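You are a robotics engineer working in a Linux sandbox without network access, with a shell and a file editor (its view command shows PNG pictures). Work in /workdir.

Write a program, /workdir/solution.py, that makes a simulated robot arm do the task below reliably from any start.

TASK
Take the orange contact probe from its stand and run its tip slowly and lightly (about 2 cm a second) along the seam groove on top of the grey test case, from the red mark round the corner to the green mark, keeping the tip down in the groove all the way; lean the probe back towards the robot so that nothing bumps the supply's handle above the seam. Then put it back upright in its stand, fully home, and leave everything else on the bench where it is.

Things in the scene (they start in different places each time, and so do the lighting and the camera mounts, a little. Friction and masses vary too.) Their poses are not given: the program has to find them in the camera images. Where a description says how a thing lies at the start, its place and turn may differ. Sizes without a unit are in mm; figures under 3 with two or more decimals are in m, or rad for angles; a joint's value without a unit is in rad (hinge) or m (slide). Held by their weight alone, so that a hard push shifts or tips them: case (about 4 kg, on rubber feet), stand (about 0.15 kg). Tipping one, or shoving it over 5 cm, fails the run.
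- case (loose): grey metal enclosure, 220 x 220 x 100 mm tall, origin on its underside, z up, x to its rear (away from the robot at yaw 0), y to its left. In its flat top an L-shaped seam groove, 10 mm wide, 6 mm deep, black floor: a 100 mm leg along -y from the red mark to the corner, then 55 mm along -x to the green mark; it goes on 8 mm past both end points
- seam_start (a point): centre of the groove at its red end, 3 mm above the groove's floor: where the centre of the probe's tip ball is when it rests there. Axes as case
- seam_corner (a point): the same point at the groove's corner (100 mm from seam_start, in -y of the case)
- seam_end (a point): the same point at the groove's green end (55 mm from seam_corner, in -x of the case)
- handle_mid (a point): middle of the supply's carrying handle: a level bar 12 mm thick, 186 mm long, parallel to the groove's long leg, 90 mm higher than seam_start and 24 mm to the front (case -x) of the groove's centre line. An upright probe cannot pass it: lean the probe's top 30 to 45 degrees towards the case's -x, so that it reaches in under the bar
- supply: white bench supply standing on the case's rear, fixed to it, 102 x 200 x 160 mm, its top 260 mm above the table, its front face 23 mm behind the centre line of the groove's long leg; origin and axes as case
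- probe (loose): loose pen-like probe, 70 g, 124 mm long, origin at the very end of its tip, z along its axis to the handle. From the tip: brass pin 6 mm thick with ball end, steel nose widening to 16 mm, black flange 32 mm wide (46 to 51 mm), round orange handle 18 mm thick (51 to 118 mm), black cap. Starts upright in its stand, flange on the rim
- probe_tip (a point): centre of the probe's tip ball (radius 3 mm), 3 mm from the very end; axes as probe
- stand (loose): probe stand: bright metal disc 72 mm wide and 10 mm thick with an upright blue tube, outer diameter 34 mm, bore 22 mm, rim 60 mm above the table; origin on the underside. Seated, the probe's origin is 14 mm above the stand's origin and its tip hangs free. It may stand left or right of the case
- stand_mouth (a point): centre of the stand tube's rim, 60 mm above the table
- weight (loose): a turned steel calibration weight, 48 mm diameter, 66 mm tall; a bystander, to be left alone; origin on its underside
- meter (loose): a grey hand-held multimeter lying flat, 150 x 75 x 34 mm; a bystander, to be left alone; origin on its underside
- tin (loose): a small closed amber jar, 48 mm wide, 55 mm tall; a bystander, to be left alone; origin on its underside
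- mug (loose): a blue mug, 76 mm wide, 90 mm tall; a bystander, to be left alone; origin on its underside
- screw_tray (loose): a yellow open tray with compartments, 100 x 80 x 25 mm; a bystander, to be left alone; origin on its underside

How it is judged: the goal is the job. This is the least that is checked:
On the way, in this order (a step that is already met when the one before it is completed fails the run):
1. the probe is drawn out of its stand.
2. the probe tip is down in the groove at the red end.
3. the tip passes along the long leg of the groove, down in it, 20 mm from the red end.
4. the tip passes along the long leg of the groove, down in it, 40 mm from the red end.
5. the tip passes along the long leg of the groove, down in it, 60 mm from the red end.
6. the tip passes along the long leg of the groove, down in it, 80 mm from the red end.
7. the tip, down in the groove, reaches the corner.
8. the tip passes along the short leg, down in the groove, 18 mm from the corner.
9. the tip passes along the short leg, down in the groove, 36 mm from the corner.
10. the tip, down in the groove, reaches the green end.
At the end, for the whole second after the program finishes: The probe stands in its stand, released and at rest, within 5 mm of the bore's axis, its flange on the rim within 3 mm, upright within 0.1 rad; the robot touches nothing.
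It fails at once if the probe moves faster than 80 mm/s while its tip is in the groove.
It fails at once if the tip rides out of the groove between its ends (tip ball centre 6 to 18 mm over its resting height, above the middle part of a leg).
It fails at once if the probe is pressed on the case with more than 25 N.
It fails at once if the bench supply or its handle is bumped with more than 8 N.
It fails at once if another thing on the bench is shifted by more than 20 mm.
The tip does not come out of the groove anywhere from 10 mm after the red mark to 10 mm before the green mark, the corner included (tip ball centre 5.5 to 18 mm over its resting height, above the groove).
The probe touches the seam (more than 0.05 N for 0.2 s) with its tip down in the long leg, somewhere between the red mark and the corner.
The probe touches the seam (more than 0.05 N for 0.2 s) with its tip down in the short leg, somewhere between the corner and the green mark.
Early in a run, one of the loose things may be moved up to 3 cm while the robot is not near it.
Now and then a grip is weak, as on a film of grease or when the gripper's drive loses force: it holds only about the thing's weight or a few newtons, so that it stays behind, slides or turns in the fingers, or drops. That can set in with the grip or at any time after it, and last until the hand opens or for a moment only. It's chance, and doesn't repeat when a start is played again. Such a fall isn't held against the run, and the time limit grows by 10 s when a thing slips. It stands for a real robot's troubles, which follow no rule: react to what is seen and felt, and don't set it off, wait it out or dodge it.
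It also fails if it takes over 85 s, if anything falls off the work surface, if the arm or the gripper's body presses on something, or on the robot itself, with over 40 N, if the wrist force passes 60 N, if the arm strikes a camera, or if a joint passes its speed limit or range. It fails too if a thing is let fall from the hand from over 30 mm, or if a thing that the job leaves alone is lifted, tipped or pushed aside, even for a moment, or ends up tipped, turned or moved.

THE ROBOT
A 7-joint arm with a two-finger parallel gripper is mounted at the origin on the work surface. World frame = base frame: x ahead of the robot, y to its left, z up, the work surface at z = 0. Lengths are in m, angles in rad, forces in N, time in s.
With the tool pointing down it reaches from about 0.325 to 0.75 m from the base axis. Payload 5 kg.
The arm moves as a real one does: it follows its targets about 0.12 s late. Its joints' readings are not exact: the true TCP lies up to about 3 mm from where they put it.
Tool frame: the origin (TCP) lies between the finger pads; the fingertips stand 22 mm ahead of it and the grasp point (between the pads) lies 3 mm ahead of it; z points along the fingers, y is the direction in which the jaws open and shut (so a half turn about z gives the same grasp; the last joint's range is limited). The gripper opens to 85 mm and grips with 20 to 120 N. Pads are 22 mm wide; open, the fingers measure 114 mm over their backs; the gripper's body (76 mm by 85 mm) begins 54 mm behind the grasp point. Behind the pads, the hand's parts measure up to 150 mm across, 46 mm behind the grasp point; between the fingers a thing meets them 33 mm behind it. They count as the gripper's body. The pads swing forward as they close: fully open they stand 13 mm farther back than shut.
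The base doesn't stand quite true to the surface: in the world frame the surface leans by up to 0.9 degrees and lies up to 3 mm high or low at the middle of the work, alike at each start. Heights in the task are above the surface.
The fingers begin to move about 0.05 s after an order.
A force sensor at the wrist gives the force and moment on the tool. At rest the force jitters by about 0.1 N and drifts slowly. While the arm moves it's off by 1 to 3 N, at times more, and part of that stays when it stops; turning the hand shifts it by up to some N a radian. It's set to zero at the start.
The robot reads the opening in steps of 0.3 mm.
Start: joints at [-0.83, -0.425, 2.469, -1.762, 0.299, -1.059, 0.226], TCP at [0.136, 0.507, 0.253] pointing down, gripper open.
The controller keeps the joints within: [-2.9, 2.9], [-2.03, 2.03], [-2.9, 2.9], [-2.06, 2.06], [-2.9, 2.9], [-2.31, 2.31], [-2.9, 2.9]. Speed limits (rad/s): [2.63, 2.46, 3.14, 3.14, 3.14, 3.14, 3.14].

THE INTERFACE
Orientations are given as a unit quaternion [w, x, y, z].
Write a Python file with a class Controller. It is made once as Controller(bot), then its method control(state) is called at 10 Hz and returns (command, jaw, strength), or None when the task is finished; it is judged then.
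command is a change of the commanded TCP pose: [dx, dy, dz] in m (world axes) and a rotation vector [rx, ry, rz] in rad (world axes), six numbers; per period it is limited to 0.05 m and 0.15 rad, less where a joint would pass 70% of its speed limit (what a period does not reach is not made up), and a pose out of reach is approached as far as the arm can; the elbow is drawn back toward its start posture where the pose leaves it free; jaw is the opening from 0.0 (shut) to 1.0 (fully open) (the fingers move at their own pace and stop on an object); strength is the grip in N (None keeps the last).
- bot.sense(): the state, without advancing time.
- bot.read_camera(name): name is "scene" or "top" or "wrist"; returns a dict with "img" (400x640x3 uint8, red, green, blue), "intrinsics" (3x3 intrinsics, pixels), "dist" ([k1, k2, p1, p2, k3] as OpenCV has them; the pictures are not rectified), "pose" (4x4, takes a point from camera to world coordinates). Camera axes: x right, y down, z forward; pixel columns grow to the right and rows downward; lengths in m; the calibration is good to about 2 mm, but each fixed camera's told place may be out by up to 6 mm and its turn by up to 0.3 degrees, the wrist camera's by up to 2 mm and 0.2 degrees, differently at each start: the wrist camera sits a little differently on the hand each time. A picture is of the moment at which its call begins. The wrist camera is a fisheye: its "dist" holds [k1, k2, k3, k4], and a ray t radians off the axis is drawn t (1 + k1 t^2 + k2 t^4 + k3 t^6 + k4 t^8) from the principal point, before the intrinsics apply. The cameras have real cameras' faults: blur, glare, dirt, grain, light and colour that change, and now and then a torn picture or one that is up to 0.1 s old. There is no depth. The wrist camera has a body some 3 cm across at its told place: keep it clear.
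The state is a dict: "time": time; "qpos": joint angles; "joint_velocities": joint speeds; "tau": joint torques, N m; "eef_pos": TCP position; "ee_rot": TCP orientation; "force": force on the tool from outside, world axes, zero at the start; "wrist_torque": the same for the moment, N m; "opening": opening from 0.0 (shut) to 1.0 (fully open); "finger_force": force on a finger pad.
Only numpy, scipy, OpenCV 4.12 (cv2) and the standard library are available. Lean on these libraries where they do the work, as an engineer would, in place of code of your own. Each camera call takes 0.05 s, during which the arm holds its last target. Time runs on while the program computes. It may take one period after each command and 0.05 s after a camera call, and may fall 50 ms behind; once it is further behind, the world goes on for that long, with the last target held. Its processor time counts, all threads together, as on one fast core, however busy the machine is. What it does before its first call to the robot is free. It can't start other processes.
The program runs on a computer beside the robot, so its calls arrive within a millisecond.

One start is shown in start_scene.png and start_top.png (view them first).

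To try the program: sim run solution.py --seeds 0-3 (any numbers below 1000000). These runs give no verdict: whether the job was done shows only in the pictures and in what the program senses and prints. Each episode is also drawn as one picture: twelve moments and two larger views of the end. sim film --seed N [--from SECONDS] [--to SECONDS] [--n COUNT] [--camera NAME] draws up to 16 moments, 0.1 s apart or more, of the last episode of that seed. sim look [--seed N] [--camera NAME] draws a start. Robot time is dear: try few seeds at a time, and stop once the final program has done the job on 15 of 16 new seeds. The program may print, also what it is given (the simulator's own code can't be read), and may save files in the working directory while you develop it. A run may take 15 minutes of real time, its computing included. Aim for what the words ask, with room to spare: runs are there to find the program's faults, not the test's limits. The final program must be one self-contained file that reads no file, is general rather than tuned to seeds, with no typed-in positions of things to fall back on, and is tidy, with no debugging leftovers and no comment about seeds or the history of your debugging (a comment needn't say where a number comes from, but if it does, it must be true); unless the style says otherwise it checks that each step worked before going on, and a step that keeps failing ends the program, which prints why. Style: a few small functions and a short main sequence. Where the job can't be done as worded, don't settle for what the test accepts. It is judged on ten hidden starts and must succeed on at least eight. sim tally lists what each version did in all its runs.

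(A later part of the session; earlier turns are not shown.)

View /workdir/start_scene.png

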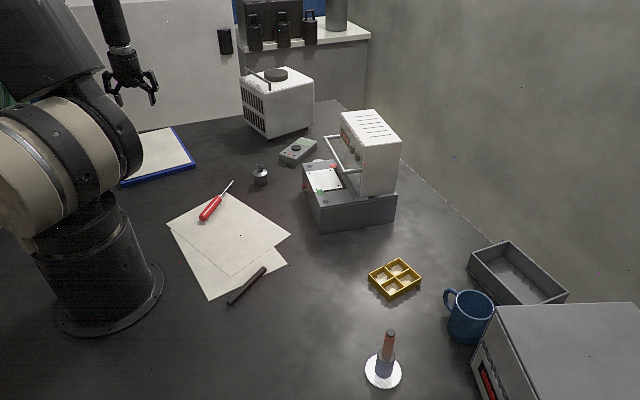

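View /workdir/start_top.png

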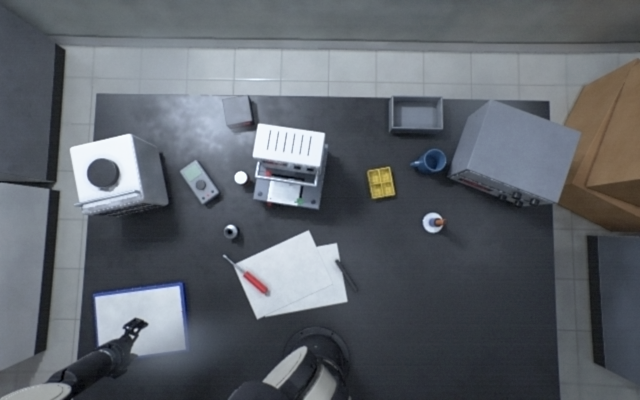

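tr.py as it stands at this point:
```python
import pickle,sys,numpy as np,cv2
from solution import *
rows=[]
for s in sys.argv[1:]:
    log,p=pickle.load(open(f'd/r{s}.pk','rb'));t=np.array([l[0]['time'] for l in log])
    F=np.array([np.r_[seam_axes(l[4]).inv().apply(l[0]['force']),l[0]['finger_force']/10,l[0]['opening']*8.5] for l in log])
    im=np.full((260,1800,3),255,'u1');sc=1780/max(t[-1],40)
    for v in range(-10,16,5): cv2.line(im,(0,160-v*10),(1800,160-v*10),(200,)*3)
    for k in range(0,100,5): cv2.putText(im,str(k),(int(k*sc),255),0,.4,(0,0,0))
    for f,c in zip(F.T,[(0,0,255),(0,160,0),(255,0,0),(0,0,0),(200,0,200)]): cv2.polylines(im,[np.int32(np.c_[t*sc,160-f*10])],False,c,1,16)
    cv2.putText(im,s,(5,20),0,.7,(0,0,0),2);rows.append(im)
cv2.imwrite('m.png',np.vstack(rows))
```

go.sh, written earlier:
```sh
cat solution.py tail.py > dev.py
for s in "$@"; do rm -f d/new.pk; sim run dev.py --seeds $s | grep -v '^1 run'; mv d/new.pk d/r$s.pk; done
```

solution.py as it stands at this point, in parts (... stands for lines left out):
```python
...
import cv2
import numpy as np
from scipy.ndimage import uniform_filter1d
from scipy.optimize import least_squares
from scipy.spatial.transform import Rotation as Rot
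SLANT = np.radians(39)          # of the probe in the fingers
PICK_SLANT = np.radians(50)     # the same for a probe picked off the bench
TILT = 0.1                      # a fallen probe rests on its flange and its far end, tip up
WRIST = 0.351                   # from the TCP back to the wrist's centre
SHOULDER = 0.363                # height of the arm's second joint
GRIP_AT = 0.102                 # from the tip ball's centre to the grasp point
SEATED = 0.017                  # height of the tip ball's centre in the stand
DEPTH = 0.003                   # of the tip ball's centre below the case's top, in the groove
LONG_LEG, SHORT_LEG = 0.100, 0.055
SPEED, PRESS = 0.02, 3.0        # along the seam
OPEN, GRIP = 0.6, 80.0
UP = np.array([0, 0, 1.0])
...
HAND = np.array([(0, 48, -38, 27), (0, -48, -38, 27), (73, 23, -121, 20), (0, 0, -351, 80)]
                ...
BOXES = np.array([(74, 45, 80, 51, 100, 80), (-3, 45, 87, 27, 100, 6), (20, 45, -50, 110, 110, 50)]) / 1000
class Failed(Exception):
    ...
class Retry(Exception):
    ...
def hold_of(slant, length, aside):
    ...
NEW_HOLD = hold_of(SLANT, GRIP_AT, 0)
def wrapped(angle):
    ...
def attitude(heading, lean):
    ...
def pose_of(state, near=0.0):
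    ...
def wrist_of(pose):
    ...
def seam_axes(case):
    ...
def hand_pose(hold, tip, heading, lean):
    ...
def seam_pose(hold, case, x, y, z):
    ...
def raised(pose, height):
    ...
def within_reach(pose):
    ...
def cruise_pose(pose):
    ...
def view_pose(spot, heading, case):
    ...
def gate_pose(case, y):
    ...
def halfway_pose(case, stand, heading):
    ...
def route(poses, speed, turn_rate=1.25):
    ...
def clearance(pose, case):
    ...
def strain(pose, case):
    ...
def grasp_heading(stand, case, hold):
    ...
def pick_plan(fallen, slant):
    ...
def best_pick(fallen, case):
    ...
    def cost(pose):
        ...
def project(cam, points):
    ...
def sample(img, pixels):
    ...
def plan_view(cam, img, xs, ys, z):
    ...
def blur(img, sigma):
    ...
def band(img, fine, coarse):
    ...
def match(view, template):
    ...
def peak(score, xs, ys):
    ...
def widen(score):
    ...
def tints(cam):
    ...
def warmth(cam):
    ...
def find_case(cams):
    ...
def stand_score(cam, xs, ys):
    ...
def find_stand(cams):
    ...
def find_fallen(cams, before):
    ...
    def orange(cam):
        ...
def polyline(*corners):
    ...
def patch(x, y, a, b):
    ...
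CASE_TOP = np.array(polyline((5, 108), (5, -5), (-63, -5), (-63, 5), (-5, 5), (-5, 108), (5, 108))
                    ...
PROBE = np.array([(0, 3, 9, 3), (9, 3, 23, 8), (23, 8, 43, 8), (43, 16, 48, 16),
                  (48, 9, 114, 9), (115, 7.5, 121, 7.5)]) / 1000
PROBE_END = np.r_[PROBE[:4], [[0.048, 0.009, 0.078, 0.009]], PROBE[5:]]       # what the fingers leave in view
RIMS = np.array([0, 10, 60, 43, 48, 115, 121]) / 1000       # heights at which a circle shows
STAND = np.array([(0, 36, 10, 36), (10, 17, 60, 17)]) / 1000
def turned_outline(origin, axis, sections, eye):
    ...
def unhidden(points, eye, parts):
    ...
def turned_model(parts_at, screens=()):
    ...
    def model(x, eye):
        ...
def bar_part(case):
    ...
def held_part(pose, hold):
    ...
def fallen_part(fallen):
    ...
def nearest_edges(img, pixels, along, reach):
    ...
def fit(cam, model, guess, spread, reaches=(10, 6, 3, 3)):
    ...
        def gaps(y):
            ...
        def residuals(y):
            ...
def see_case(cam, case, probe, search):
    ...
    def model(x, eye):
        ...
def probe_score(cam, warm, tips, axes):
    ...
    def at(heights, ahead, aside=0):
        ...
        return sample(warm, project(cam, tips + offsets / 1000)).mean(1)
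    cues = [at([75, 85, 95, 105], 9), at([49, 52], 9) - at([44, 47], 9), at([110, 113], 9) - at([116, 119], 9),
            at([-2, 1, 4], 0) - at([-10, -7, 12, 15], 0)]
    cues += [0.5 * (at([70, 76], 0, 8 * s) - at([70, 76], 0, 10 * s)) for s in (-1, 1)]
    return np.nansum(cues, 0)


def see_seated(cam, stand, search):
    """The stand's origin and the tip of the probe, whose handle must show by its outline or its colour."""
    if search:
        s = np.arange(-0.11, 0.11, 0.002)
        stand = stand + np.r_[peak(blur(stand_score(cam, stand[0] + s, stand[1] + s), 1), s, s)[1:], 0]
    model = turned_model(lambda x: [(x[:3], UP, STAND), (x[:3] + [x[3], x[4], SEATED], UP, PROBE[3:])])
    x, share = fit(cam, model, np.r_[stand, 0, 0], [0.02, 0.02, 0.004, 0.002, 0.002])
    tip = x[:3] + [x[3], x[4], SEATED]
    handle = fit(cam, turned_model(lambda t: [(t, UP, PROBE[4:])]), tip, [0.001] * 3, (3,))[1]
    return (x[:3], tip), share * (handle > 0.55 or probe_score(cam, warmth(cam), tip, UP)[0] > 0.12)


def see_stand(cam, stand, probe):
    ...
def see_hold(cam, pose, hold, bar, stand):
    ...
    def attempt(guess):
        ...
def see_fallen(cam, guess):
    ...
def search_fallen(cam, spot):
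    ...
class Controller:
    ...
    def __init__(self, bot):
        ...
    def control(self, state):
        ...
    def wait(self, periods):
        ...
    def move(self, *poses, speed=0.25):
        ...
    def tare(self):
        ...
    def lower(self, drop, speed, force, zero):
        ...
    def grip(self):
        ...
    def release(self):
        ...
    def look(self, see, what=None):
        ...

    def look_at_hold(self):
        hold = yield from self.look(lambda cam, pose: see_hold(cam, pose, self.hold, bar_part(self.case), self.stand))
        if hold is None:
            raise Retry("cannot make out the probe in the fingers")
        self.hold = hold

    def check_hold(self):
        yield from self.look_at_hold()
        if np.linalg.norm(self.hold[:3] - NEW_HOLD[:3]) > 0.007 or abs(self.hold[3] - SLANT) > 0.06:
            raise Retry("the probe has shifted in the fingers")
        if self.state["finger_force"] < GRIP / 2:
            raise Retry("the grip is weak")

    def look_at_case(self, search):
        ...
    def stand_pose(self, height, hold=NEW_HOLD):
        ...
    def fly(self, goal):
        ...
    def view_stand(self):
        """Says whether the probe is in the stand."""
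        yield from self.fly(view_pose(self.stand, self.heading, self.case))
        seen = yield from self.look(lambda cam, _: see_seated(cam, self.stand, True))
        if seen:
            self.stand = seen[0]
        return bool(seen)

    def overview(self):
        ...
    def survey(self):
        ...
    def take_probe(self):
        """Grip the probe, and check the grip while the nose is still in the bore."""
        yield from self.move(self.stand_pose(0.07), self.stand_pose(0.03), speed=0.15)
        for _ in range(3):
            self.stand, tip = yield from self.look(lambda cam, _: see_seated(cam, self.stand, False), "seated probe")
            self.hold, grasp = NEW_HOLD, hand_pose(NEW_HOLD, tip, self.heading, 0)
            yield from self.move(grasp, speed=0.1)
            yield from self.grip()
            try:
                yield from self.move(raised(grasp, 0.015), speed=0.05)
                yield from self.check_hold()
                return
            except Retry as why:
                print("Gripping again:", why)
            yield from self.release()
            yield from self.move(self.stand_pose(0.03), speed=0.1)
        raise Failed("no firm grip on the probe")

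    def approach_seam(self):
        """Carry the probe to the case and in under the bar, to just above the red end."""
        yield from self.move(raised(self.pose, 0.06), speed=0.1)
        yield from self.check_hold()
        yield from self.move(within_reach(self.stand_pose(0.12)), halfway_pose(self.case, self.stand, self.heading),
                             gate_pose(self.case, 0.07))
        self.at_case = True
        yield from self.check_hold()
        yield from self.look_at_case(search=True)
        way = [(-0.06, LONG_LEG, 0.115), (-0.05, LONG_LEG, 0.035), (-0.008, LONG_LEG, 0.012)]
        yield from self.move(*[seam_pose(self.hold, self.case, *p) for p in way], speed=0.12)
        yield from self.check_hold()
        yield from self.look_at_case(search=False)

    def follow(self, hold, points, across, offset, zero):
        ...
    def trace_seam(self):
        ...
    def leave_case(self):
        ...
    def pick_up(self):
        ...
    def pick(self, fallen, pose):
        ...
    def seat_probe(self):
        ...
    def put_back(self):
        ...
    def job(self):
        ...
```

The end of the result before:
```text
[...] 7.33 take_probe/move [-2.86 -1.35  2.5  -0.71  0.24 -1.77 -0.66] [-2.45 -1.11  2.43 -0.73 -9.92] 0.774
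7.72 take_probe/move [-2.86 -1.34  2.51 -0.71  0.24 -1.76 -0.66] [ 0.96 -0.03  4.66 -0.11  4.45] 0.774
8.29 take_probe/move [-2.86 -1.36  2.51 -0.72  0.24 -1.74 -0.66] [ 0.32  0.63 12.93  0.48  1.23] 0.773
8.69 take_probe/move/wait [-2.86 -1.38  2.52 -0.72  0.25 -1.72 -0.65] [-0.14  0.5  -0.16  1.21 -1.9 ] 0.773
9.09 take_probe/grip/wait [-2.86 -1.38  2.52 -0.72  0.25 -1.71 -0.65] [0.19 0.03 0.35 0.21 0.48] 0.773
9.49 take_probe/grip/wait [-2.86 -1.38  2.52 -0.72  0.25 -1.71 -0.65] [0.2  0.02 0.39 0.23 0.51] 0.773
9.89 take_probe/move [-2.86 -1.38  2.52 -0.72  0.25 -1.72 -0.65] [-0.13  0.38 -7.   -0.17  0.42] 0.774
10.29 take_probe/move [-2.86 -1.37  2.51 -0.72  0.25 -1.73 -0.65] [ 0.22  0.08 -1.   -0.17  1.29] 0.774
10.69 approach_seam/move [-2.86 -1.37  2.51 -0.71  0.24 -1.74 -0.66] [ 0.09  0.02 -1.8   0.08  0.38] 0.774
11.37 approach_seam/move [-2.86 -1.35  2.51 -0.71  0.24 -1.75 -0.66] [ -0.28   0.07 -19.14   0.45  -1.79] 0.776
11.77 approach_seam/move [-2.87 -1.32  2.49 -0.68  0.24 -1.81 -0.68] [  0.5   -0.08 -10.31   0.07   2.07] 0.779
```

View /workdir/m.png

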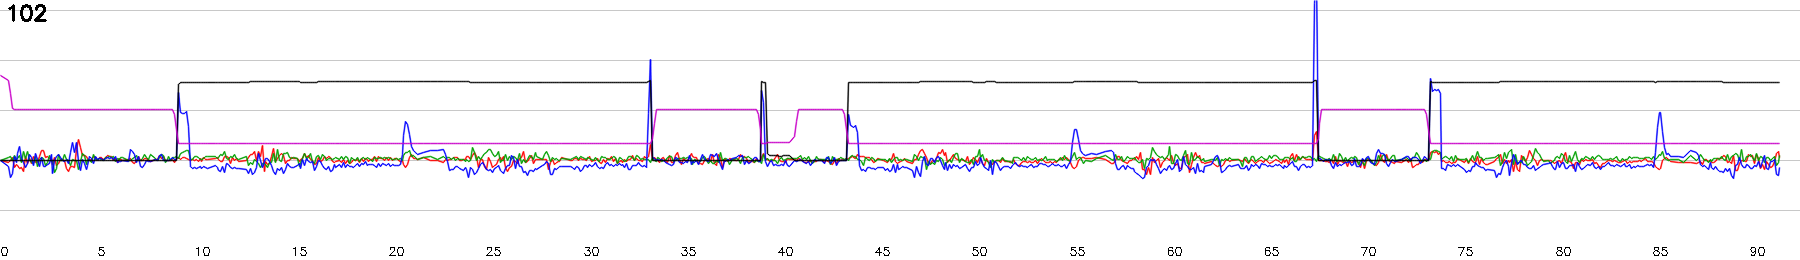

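```bash
cd /workdir && cat > hv.py <<'F'
import pickle,sys,numpy as np
import solution as S
from solution import *
np.set_printoptions(precision=3,suppress=True,linewidth=170)
log,p=pickle.load(open(f'd/r{sys.argv[1]}.pk','rb'));ims=[];last=-9
for n,st,c,i in p:
    if n!='wrist' or not float(sys.argv[2])<=st['time']<=float(sys.argv[3]) or st['time']-last<.5: continue
    last=st['time'];pose=pose_of(st);bar=bar_part(i['case'])
    model=turned_model(lambda x:[(*held_part(pose,x)[:2],PROBE_END)],[bar,(i['stand'],UP,STAND)])
    x0,s0=fit(c,model,i['hold'],[0.005,0.002,0.005,0.05],(5,3,3));x,s=see_hold(c,pose,i['hold'],bar,i['stand'])
    print(last,i['hold'],x0,s0,x,s)
    im=cv2.resize(np.ascontiguousarray(c['img'][...,::-1]),None,fx=3,fy=3,interpolation=cv2.INTER_CUBIC);raw=im.copy()
    for h,col in((x0,(0,255,0)),(x,(0,0,255))):
        P,_,v=model(h,c['pose'][:3,3])
        for u in project(c,P)[v()]: cv2.circle(im,tuple(np.int32(u*3+1)),2,col,-1)
    ims.append(np.vstack([raw[:1000,500:1100],im[:1000,500:1100]]))
cv2.imwrite('m.png',np.hstack(ims[:4]))
F
python3 hv.py 102 15 24
```

View /workdir/m.png

```text
15.0833 [ 0.064 -0.001  0.081  0.679] [ 0.064 -0.001  0.081  0.687] 0.808695652173913 [ 0.064 -0.001  0.081  0.687] 0.808695652173913
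17.2833 [ 0.064 -0.001  0.081  0.687] [ 0.065 -0.001  0.081  0.696] 0.7317073170731707 [ 0.065 -0.001  0.081  0.696] 0.7317073170731707
21.4833 [ 0.065 -0.001  0.081  0.696] [ 0.065 -0.001  0.082  0.721] 0.32038834951456313 [0.025 0.    0.091 0.277] 0.2711864406779661
22.125 [ 0.065 -0.001  0.081  0.696] [ 0.065 -0.     0.082  0.718] 0.3333333333333333 [0.018 0.    0.086 0.159] 0.2857142857142857
```

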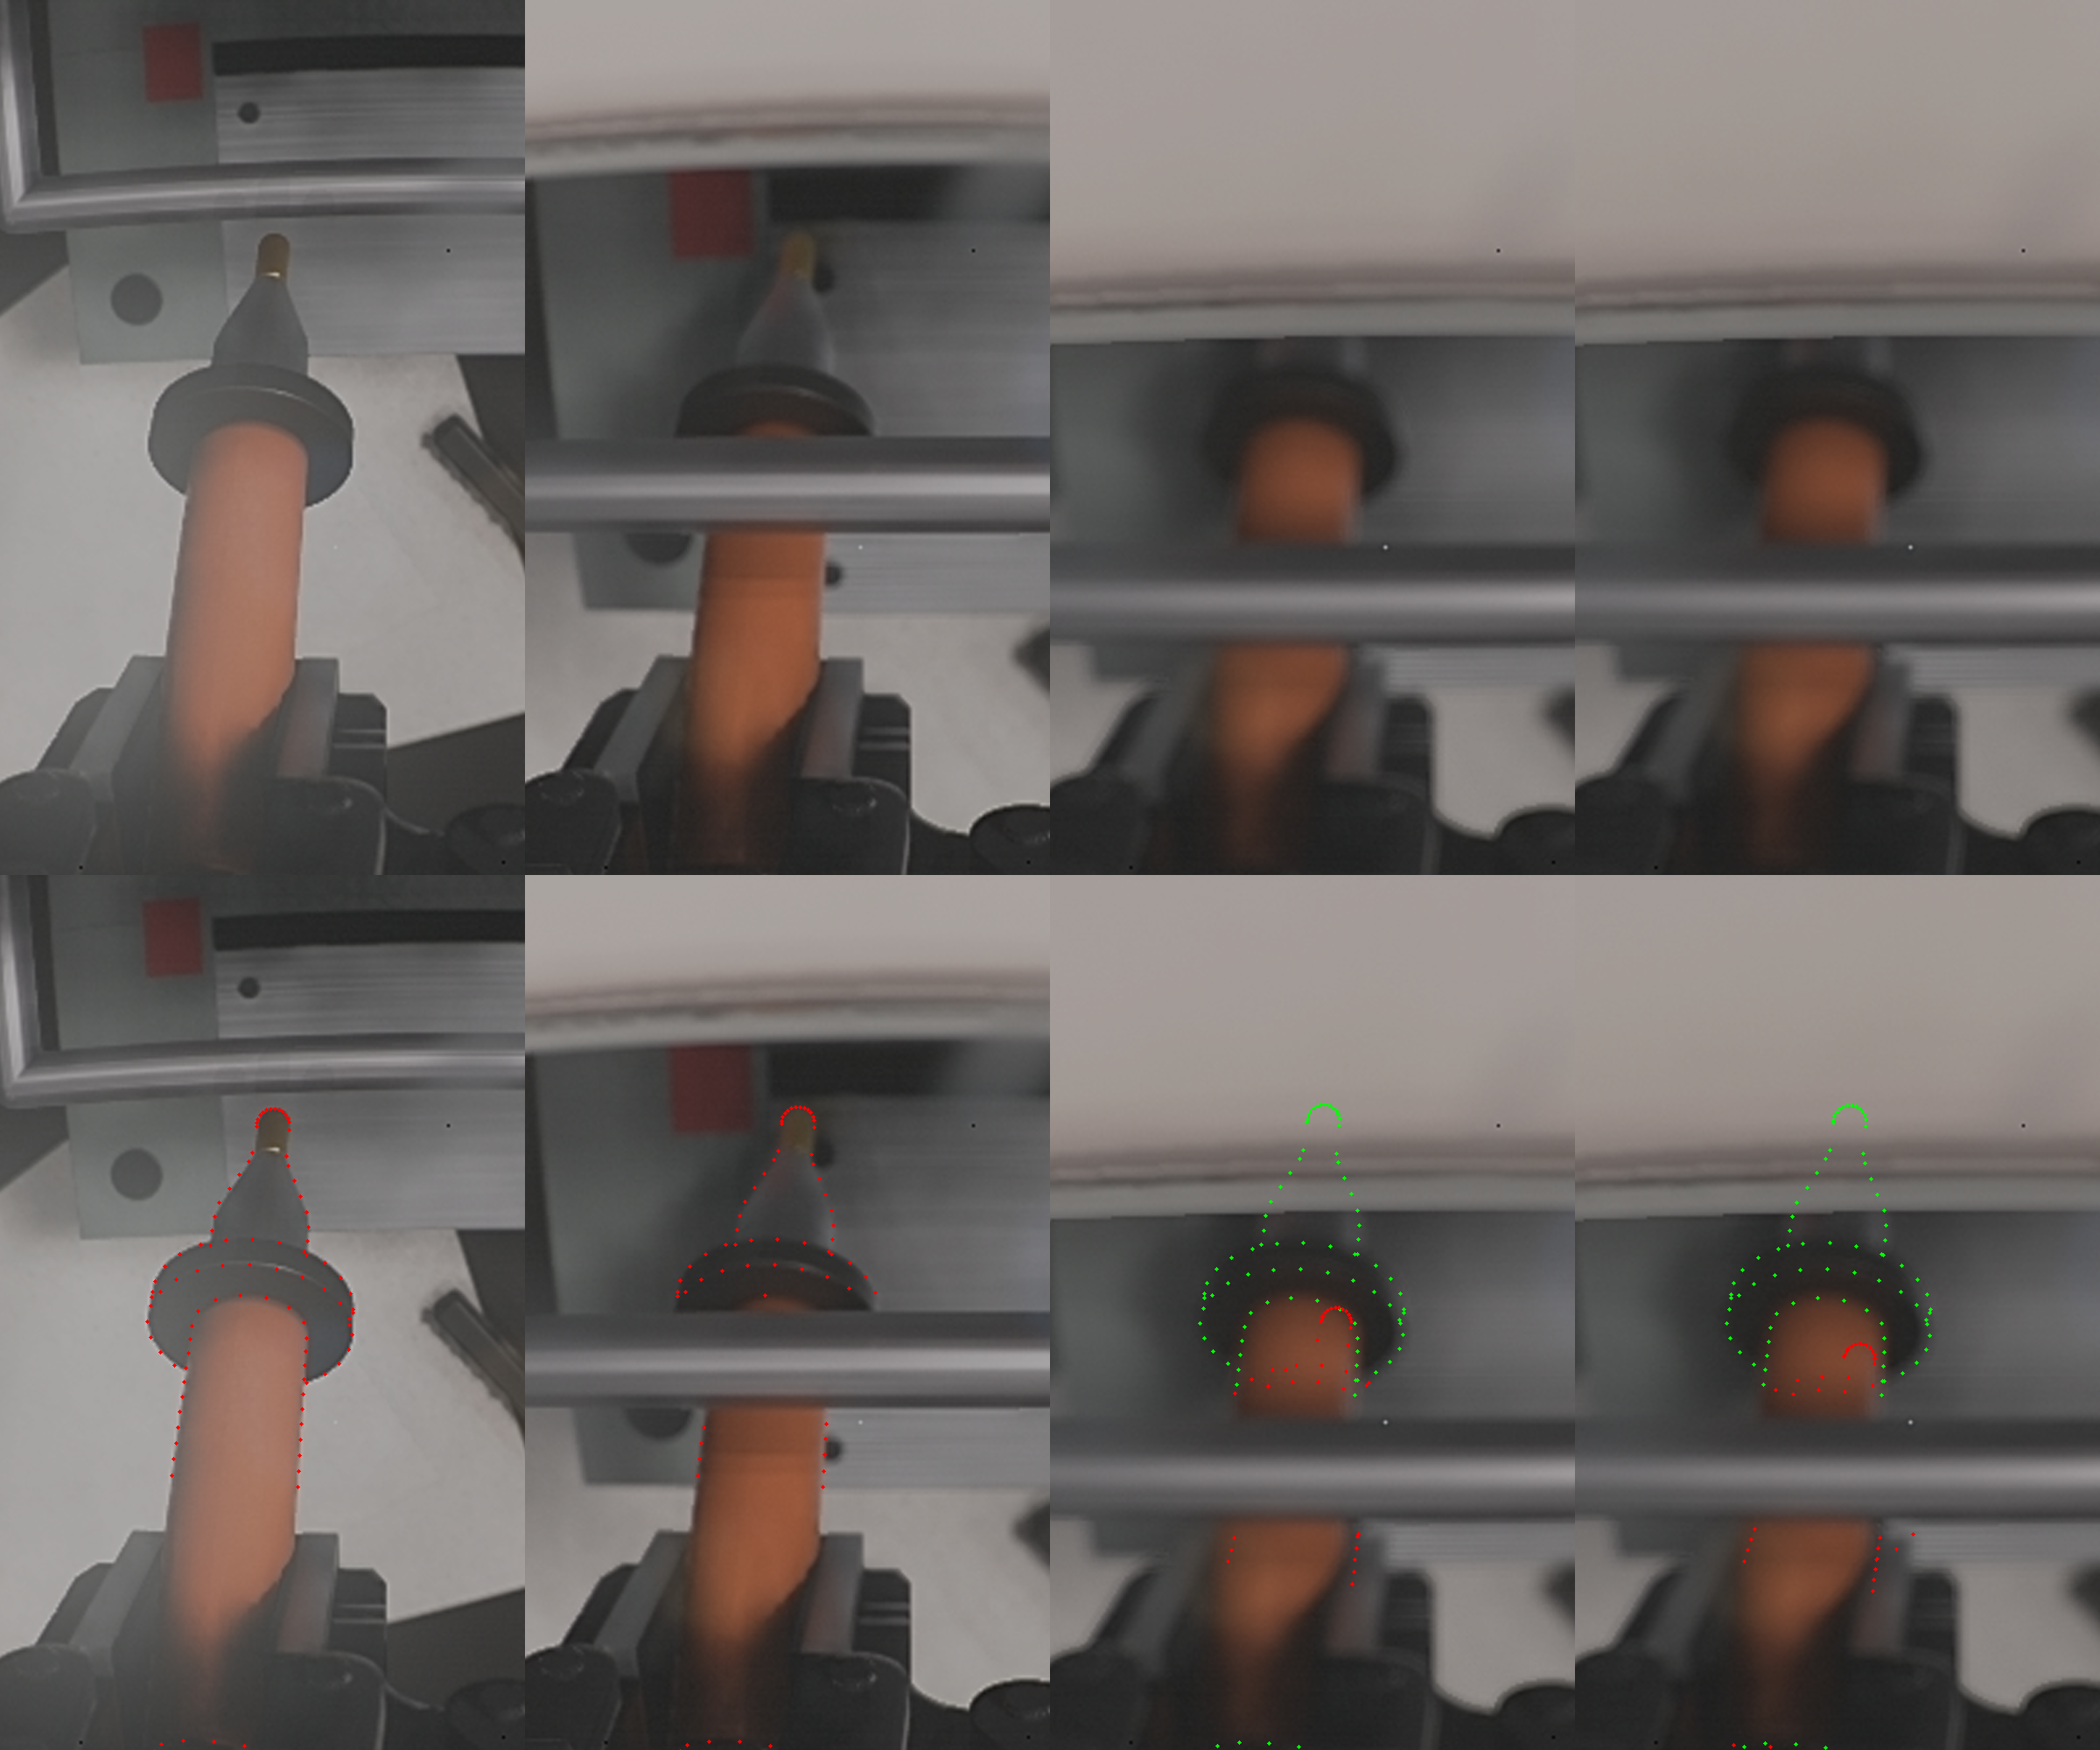

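```bash
cd /workdir && python3 - <<'F'
import pickle,numpy as np,glob
from solution import *
np.set_printoptions(precision=1,suppress=True,linewidth=170)
ims=[]
for f in sorted(glob.glob('d/r*.pk')):
    log,p=pickle.load(open(f,'rb'));done=0
    for k,(n,st,c,i) in enumerate(p):
        if n!='wrist' or st['opening']>.3: continue
        pose=pose_of(st);case=i['case'];tip=seam_axes(case).inv().apply(held_part(pose,i['hold'])[0]-case[:3])
        if np.linalg.norm(tip-[-.008,.1,.012])<.005 and done<(6 if '102' in f else 1):
            x,s=see_case(c,case,held_part(pose,i['hold']),False);h,sh=see_hold(c,pose,i['hold'],bar_part(case),i['stand'])
            print(f,'case x %.3f lean %.1f'%(case[0],np.degrees(pose[4]+i['hold'][3])),'cam',seam_axes(case).inv().apply(c['pose'][:3,3]-case[:3])*1e3,'d',(x-case)*1e3,'%.2f hold %.2f'%(s,sh));done+=1
            if done==1:
                im=np.ascontiguousarray(c['img'][...,::-1]);P=x[:3]+seam_axes(x).apply(CASE_TOP[:,0])
                for u in project(c,P): cv2.circle(im,tuple(np.int32(u)),1,(0,255,0),-1)
                cv2.putText(im,f,(5,290),0,.7,(0,255,255),2);ims.append(im[:300])
ims=ims[:12]
cv2.imwrite('m.png',np.vstack([np.hstack(ims[i:i+3]) for i in range(0,len(ims)//3*3,3)]))
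F
```

View /workdir/m.png

```text
d/r1.pk case x 0.727 lean 36.1 cam [  9.3  76.7 216.2] d [ 0.  -1.9 -1.3 -2.2  3.   1.9] 0.69 hold 0.59
d/r100.pk case x 0.629 lean 36.0 cam [  9.5  77.6 216.2] d [-0.3 -1.1 -1.3 -1.6  2.1  1. ] 0.64 hold 0.63
d/r101.pk case x 0.552 lean 36.0 cam [  9.7  76.9 215. ] d [ 0.5 -0.9  0.1  1.7  2.2  1.5] 0.59 hold 0.72
d/r102.pk case x 0.501 lean 31.9 cam [ 26.6  76.4 212. ] d [ 0.6 -0.6  0.7 -2.8  1.2  2.8] 0.67 hold 0.73
d/r102.pk case x 0.501 lean 32.4 cam [ 26.6  76.4 212. ] d [ 0.6 -0.6  0.7 -2.1  1.1  2.6] 0.68 hold 0.73
d/r102.pk case x 0.501 lean 31.6 cam [ 26.1  76.9 209.8] d [ 0.4 -1.4 -0.  -4.9  1.   1.3] 0.79 hold 0.73
d/r102.pk case x 0.501 lean 31.9 cam [ 26.1  76.9 209.8] d [ 0.5 -1.4  0.  -4.8  1.1  1.5] 0.77 hold 0.76
d/r102.pk case x 0.501 lean 32.1 cam [ 27.6  77.1 209.4] d [ 0.6 -1.4  0.2 -2.4 -0.1  0.9] 0.68 hold 0.73
d/r102.pk case x 0.501 lean 32.3 cam [ 27.6  77.1 209.4] d [ 0.6 -1.4  0.2 -1.9 -0.   1. ] 0.66 hold 0.72
d/r103.pk case x 0.553 lean 35.9 cam [ 11.2  77.7 212.9] d [ 0.  -0.9 -0.1 -1.7  0.6  1.9] 0.66 hold 0.65
d/r104.pk case x 0.614 lean 36.1 cam [ 10.4  77.9 216.7] d [-0.5 -0.7 -0.1  0.8  2.6  1.7] 0.61 hold 0.75
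d/r105.pk case x 0.692 lean 36.1 cam [ 12.1  78.6 217.4] d [-0.1 -1.6 -1.7 -1.   2.7  1.5] 0.63 hold 0.63
d/r106.pk case x 0.693 lean 36.1 cam [ 11.1  77.6 217.1] d [-0.5 -2.  -1.6 -3.   3.1  1.2] 0.69 hold 0.66
d/r11.pk case x 0.572 lean 36.1 cam [  9.8  78.7 218.8] d [ 0.5 -1.   0.6  2.3  2.3  0.7] 0.59 hold 0.76
d/r16.pk case x 0.537 lean 36.0 cam [ 11.1  77.7 215.1] d [-0.3 -1.  -0.4  0.8  1.9  1.4] 0.69 hold 0.65
d/r18.pk case x 0.523 lean 33.8 cam [ 11.9  77.9 219.3] d [ 0.3 -1.3 -0.6 -0.6  1.7  1.4] 0.91 hold 0.77
d/r3.pk case x 0.690 lean 36.0 cam [ 11.   76.8 214.6] d [ 0.1 -1.9 -1.3 -2.9  3.   1.9] 0.66 hold 0.61
d/r4.pk case x 0.649 lean 36.0 cam [ 10.7  77.9 216.3] d [-0.4 -1.8 -1.6 -2.1  3.   1.3] 0.57 hold 0.69
d/r6.pk case x 0.611 lean 36.1 cam [ 11.3  78.7 214.1] d [ 0.2 -1.7 -1.  -2.8  3.5  2.3] 0.70 hold 0.68
d/r9.pk case x 0.594 lean 36.1 cam [ 11.7  78.4 215.6] d [-0.2 -1.7 -1.1 -1.5  2.5  1.8] 0.73 hold 0.71
```

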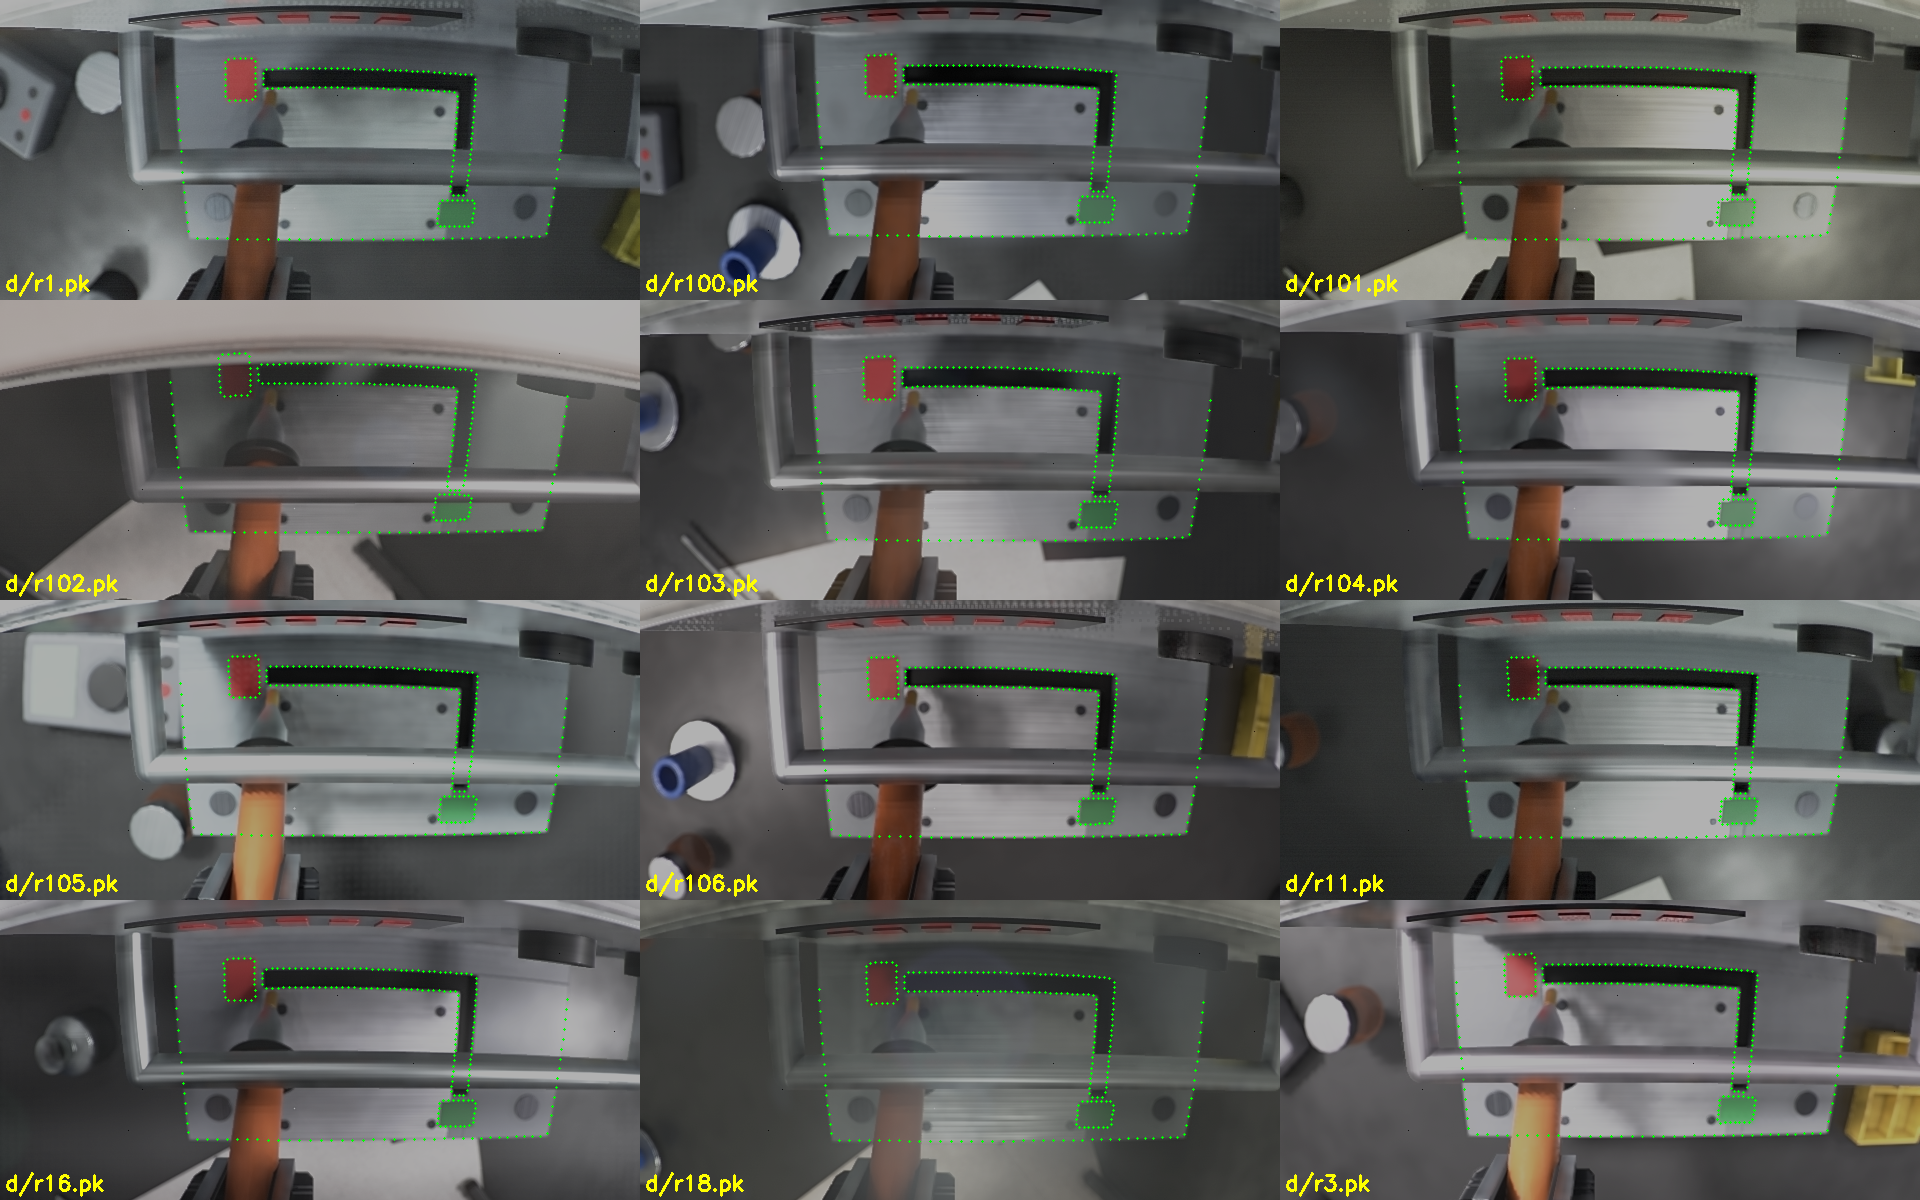

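```bash
cd /workdir && python3 - <<'F'
exec(open('ed.py').read())
rep('''        yield from self.check_hold()
        yield from self.look_at_case(search=False)
''','''        if self.pose[4] + self.hold[3] > np.radians(33):    # with less lean the supply's lid blocks the view
            yield from self.check_hold()
            yield from self.look_at_case(search=False)
''')
rep('''        yield from self.check_hold()
        long_leg''','''        self.check_grip()
        long_leg''')
rep('''        if self.state["finger_force"] < GRIP / 2:
            raise Retry("the grip is weak")

''','''        self.check_grip()

''')
rep('''    def check_hold(self):
''','''    def check_grip(self):
        if self.state["finger_force"] < GRIP / 2:
            raise Retry("the grip is weak")

    def check_hold(self):
''')
save()
F
bash go.sh 102 && python3 tr.py 102 && python3 hv.py 102 25 36
```

View /workdir/m.png

```text
seed 102: ran (43.72 s, 1.17 s of it while the program computed)
  peaks (forces smoothed over 0.04 s; joint_speed as a share of its limit): {'wrist_N': 11.12, 'joint_speed': 0.59}
  printed:
      low see_seated ((array([ 0.5601, -0.2981, -0.0059]), array([ 0.5621, -0.3023,  0.0111])), np.float64(0.45228215767634855))
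    Done: the seam is traced and the probe is back in its stand.
    see_fallen  | see_case 0.96 | see_hold 0.74 0.78 0.82 0.80 0.74 0.80 | see_seated 0.67 0.60 0.45 | see_stand 0.67 | 
    hold (65.2 80.8 40) (64.4 81.3 39) (64.2 82.0 39) (65.2 81.2 40) (64.4 81.0 39) (64.2 81.1 39)
seed 102 drawn, picture: /workdir/pics/film_56_102.png
29.1667 [ 0.064 -0.001  0.082  0.687] [ 0.065 -0.001  0.081  0.7  ] 0.801980198019802 [ 0.065 -0.001  0.081  0.7  ] 0.801980198019802
33.5167 [ 0.065 -0.001  0.081  0.7  ] [ 0.064 -0.     0.081  0.68 ] 0.7391304347826086 [ 0.064 -0.     0.081  0.68 ] 0.7391304347826086
34.8417 [ 0.064 -0.     0.081  0.68 ] [ 0.064 -0.     0.081  0.676] 0.8 [ 0.064 -0.     0.081  0.676] 0.8
```

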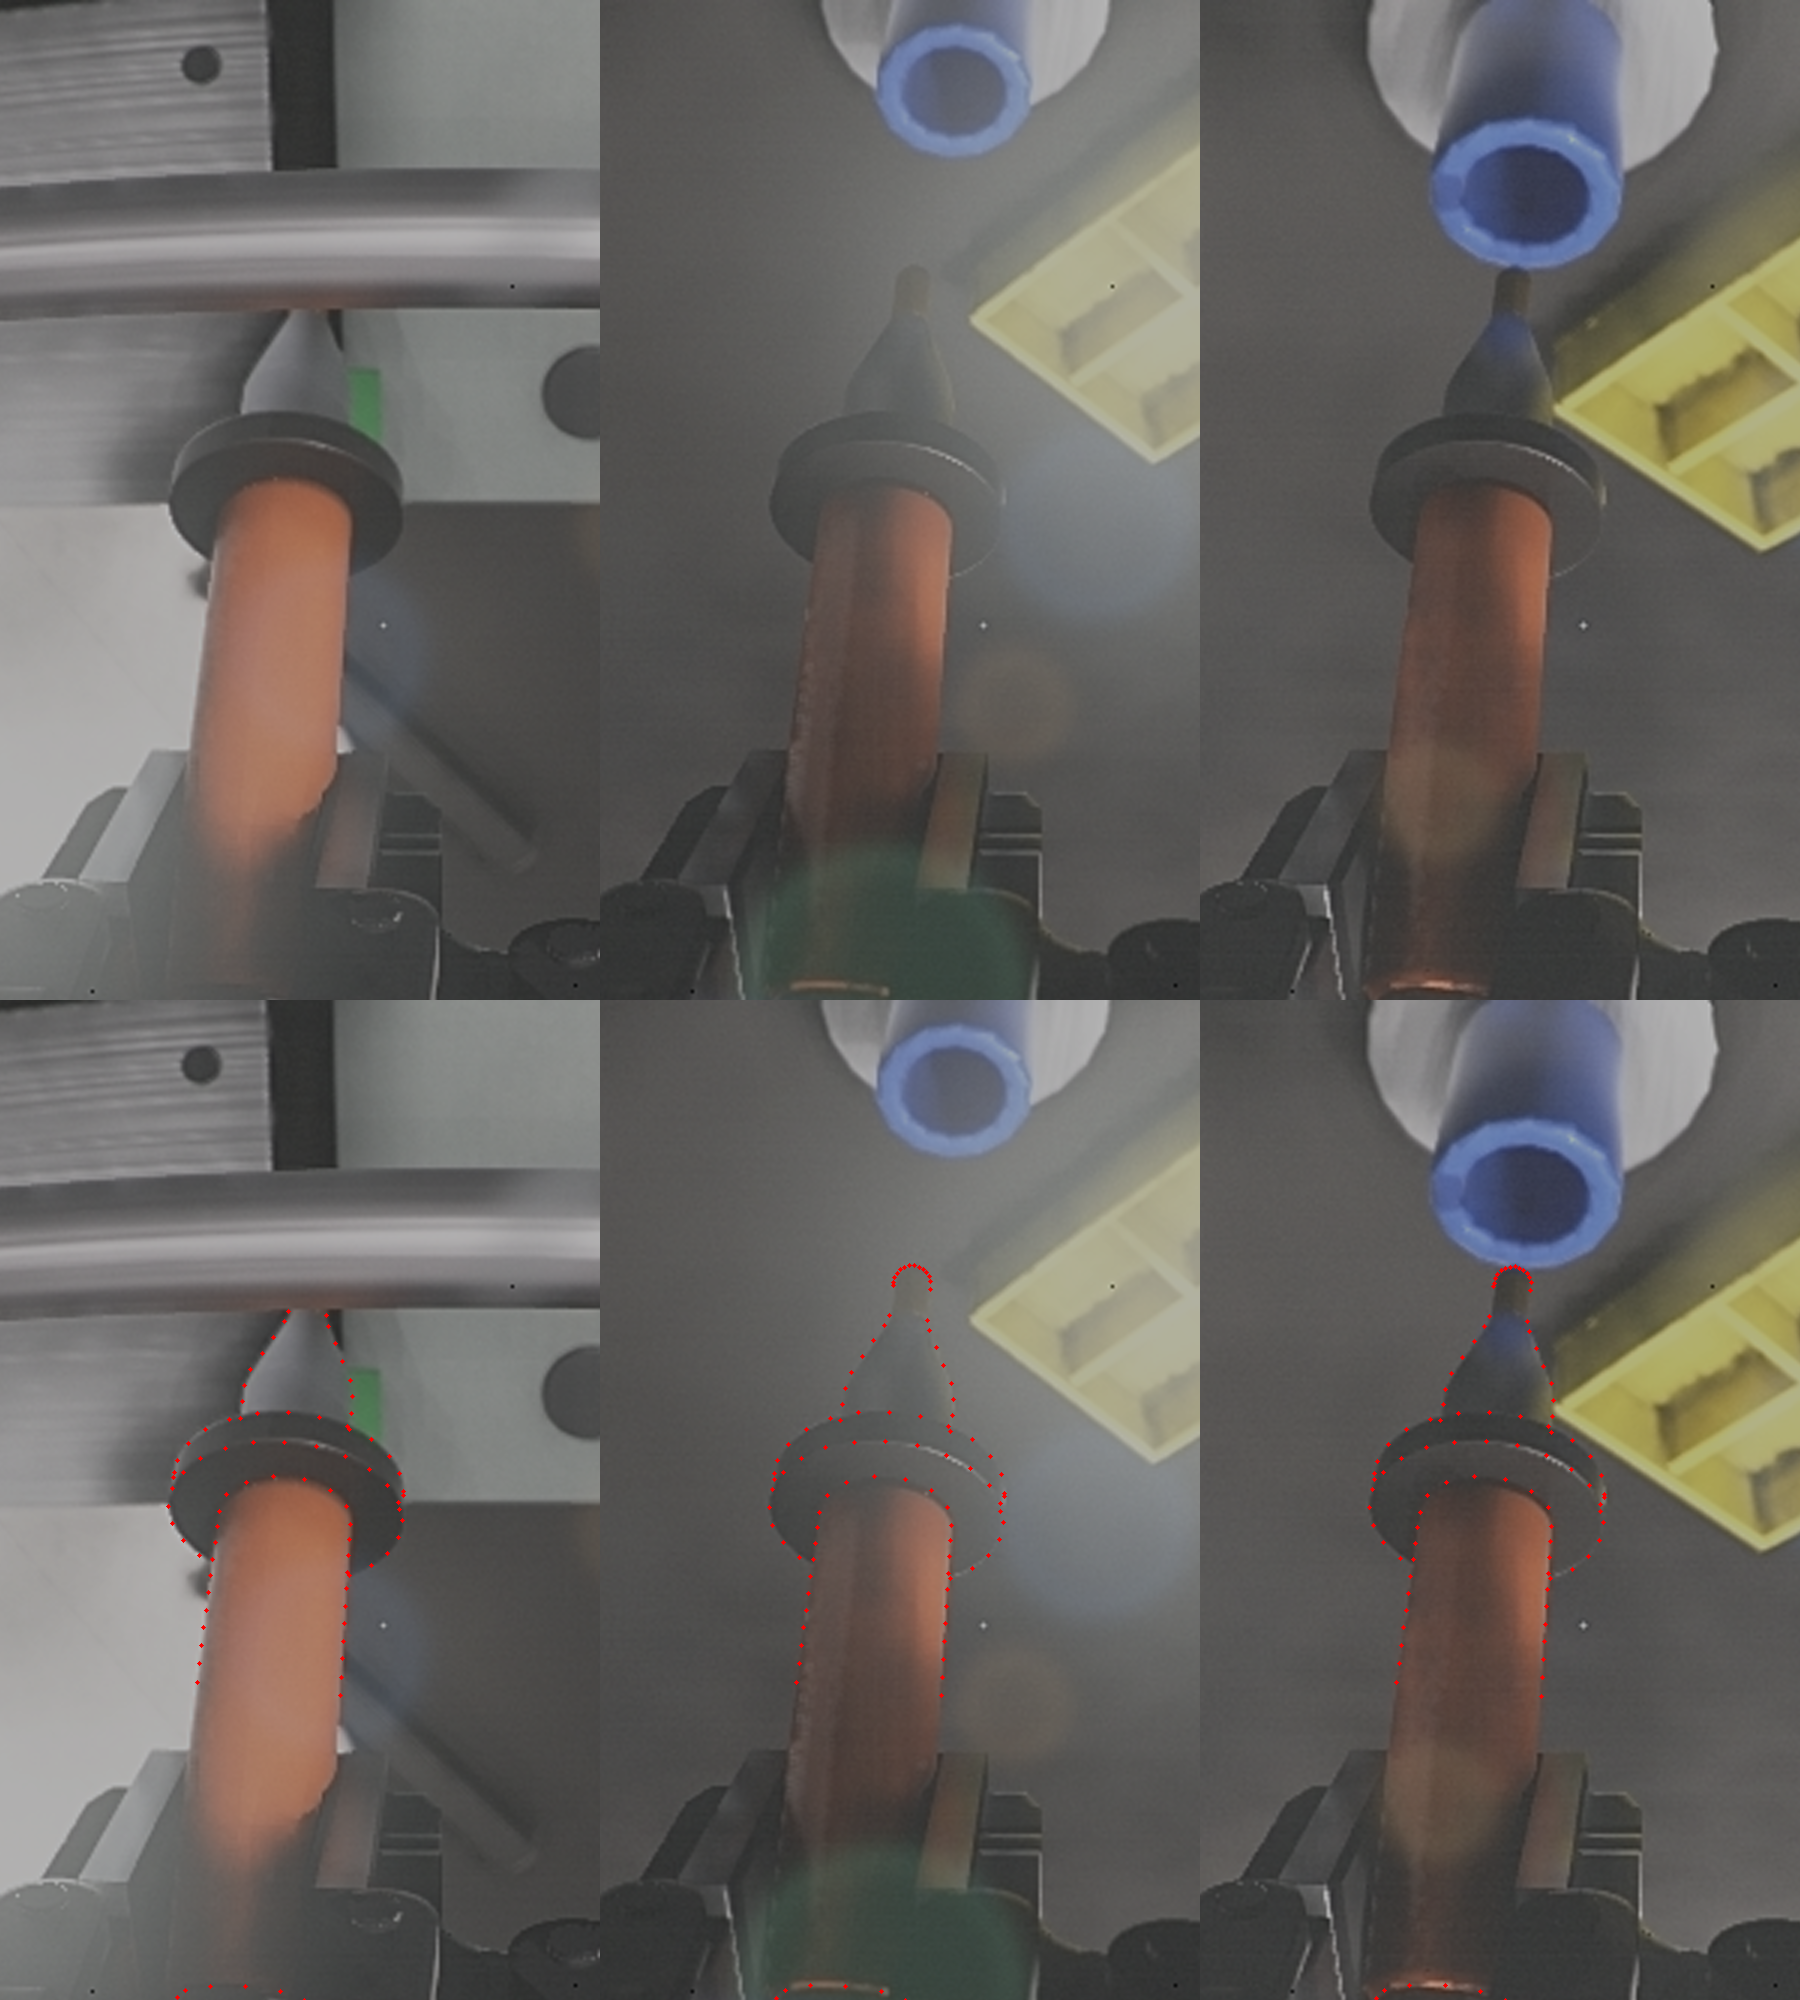

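```bash
cd /workdir && python3 - <<'F'
exec(open('ed.py').read())
between('def see_seated(','    tip = x[:3] + [x[3], x[4], SEATED]\n    handle','''def see_seated(cam, stand):
    """The stand's origin and the tip of the probe, whose handle must show by its outline or its colour."""
    s = np.arange(-0.11, 0.11, 0.002)
    guesses = [stand, stand + np.r_[peak(blur(stand_score(cam, stand[0] + s, stand[1] + s), 1), s, s)[1:], 0]]
    model = turned_model(lambda x: [(x[:3], UP, STAND), (x[:3] + [x[3], x[4], SEATED], UP, PROBE[3:])])
    x, share = max((fit(cam, model, np.r_[g, 0, 0], [0.02, 0.02, 0.004, 0.002, 0.002]) for g in guesses),
                   key=lambda r: r[1])
''')
rep('see_seated(cam, self.stand, True)','see_seated(cam, self.stand)')
rep('see_seated(cam, self.stand, False)','see_seated(cam, self.stand)')
save()
F
python3 - <<'F'
import pickle,numpy as np,glob,time
from solution import *
np.set_printoptions(precision=1,suppress=True)
for f in sorted(glob.glob('d/[rx]*.pk')):
    log,p=pickle.load(open(f,'rb'));out=[]
    for n,st,c,i in p:
        if n!='wrist' or st['opening']<.5 or i['stand'] is None or np.hypot(*(st['eef_pos']-i['stand'])[:2])>.12: continue
        t=time.time();(s,tip),sh=see_seated(c,i['stand'])
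        out.append('%.0fs %.2f %s'%(st['time'],sh,(s-i['stand'])*1e3))
    print(f,' | '.join(out),'%.2f'%(time.time()-t))
F
python3 tr.py 102
```

View /workdir/m.png

```text
d/r1.pk 5s 0.70 [ 1.5 -9.1 -0.4] | 7s 0.65 [-0.7  0.6  0.7] | 12s 0.65 [ 0.1  0.4 -0.3] | 49s 0.64 [ 1.  -0.9  0.6] 0.22
d/r100.pk 3s 0.72 [3.  0.9 1.7] | 4s 0.67 [-1.5  0.9  3.2] | 42s 0.72 [1.5 0.4 0.7] 0.22
d/r101.pk 5s 0.61 [-4.9 -9.2 -5.5] | 6s 0.53 [-0.2  2.2  1.6] | 44s 0.57 [-1.4 -4.8 -3.2] 0.21
d/r102.pk 6s 0.67 [-3.3 -1.9 -4.1] | 8s 0.60 [0.3 0.2 1.8] | 42s 0.70 [ 0.4 -0.3  0.1] 0.22
d/r103.pk 3s 0.67 [ 5.3 -1.9  2.7] | 4s 0.71 [-1.8 -0.2  2.5] | 28s 0.71 [-2.3  0.1 -0.1] | 33s 0.79 [ 6.3 -2.4  3.5] | 38s 0.77 [-1.8  1.2  4.7] | 54s 0.65 [ 4.9 -2.1  0.2] | 55s 0.74 [-1.4 -0.1  1.6] | 92s 0.69 [0.9 0.7 0. ] 0.20
d/r104.pk 3s 0.63 [-2.6  4.3  1.3] | 4s 0.63 [0.2 1.3 1.5] | 40s 0.63 [ 0.3 -1.3  0.2] 0.21
d/r105.pk 5s 0.59 [-2.6 -9.7 -1.2] | 6s 0.61 [0.5 1.8 1.2] | 45s 0.63 [ 1.  -1.1  0.7] 0.20
d/r106.pk 3s 0.73 [ 1.6 -3.4  1.6] | 4s 0.65 [-1.   0.6  1.6] | 41s 0.72 [ 1.3 -0.2  0.4] 0.21
d/r11.pk 3s 0.67 [5.1 5.2 1.5] | 4s 0.61 [0.6 0.7 1.4] | 36s 0.67 [-0.3  0.1  1.6] 0.21
d/r16.pk 4s 0.65 [-0.   2.2 -0.2] | 6s 0.66 [-0.3  1.4  1.2] | 36s 0.72 [-0.5 -0.6  1.3] 0.24
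d/r18.pk 3s 0.74 [-3.   0.5  3.2] | 5s 0.73 [0.7 0.4 0.9] | 35s 0.75 [-0.2  0.   0.9] 0.22
d/r3.pk 6s 0.61 [-0.4 -2.8 -1.4] | 8s 0.60 [0.  1.6 1.3] | 43s 0.64 [ 0.4 -1.6 -0.9] 0.23
d/r4.pk 5s 0.66 [ 6.6 -7.7 -2.9] | 6s 0.54 [-1.   0.5  0.6] | 36s 0.63 [-0.9 -1.  -0.6] 0.21
d/r6.pk 3s 0.61 [11.6  5.9  1.5] | 4s 0.70 [-1.8 -0.   1.5] | 36s 0.69 [ 0.4 -0.2 -0.5] 0.22
d/r9.pk 3s 0.64 [  0.4 -12.3  -0.8] | 4s 0.63 [-2.5  0.3  4.2] | 37s 0.69 [ 2.1 -0.9 -1.7] 0.33
d/x105.pk 6s 0.62 [-1.5 -9.  -0.9] | 8s 0.60 [-0.2  1.1  1.1] 0.29
d/x11.pk 3s 0.66 [4.8 5.5 1.2] | 4s 0.60 [0.6 0.7 1.5] | 42s 0.67 [-0.  -1.1 -0.1] | 43s 0.60 [0.6 0.6 1.6] | 80s 0.70 [-0.6 -1.3  0.5] 0.22
```

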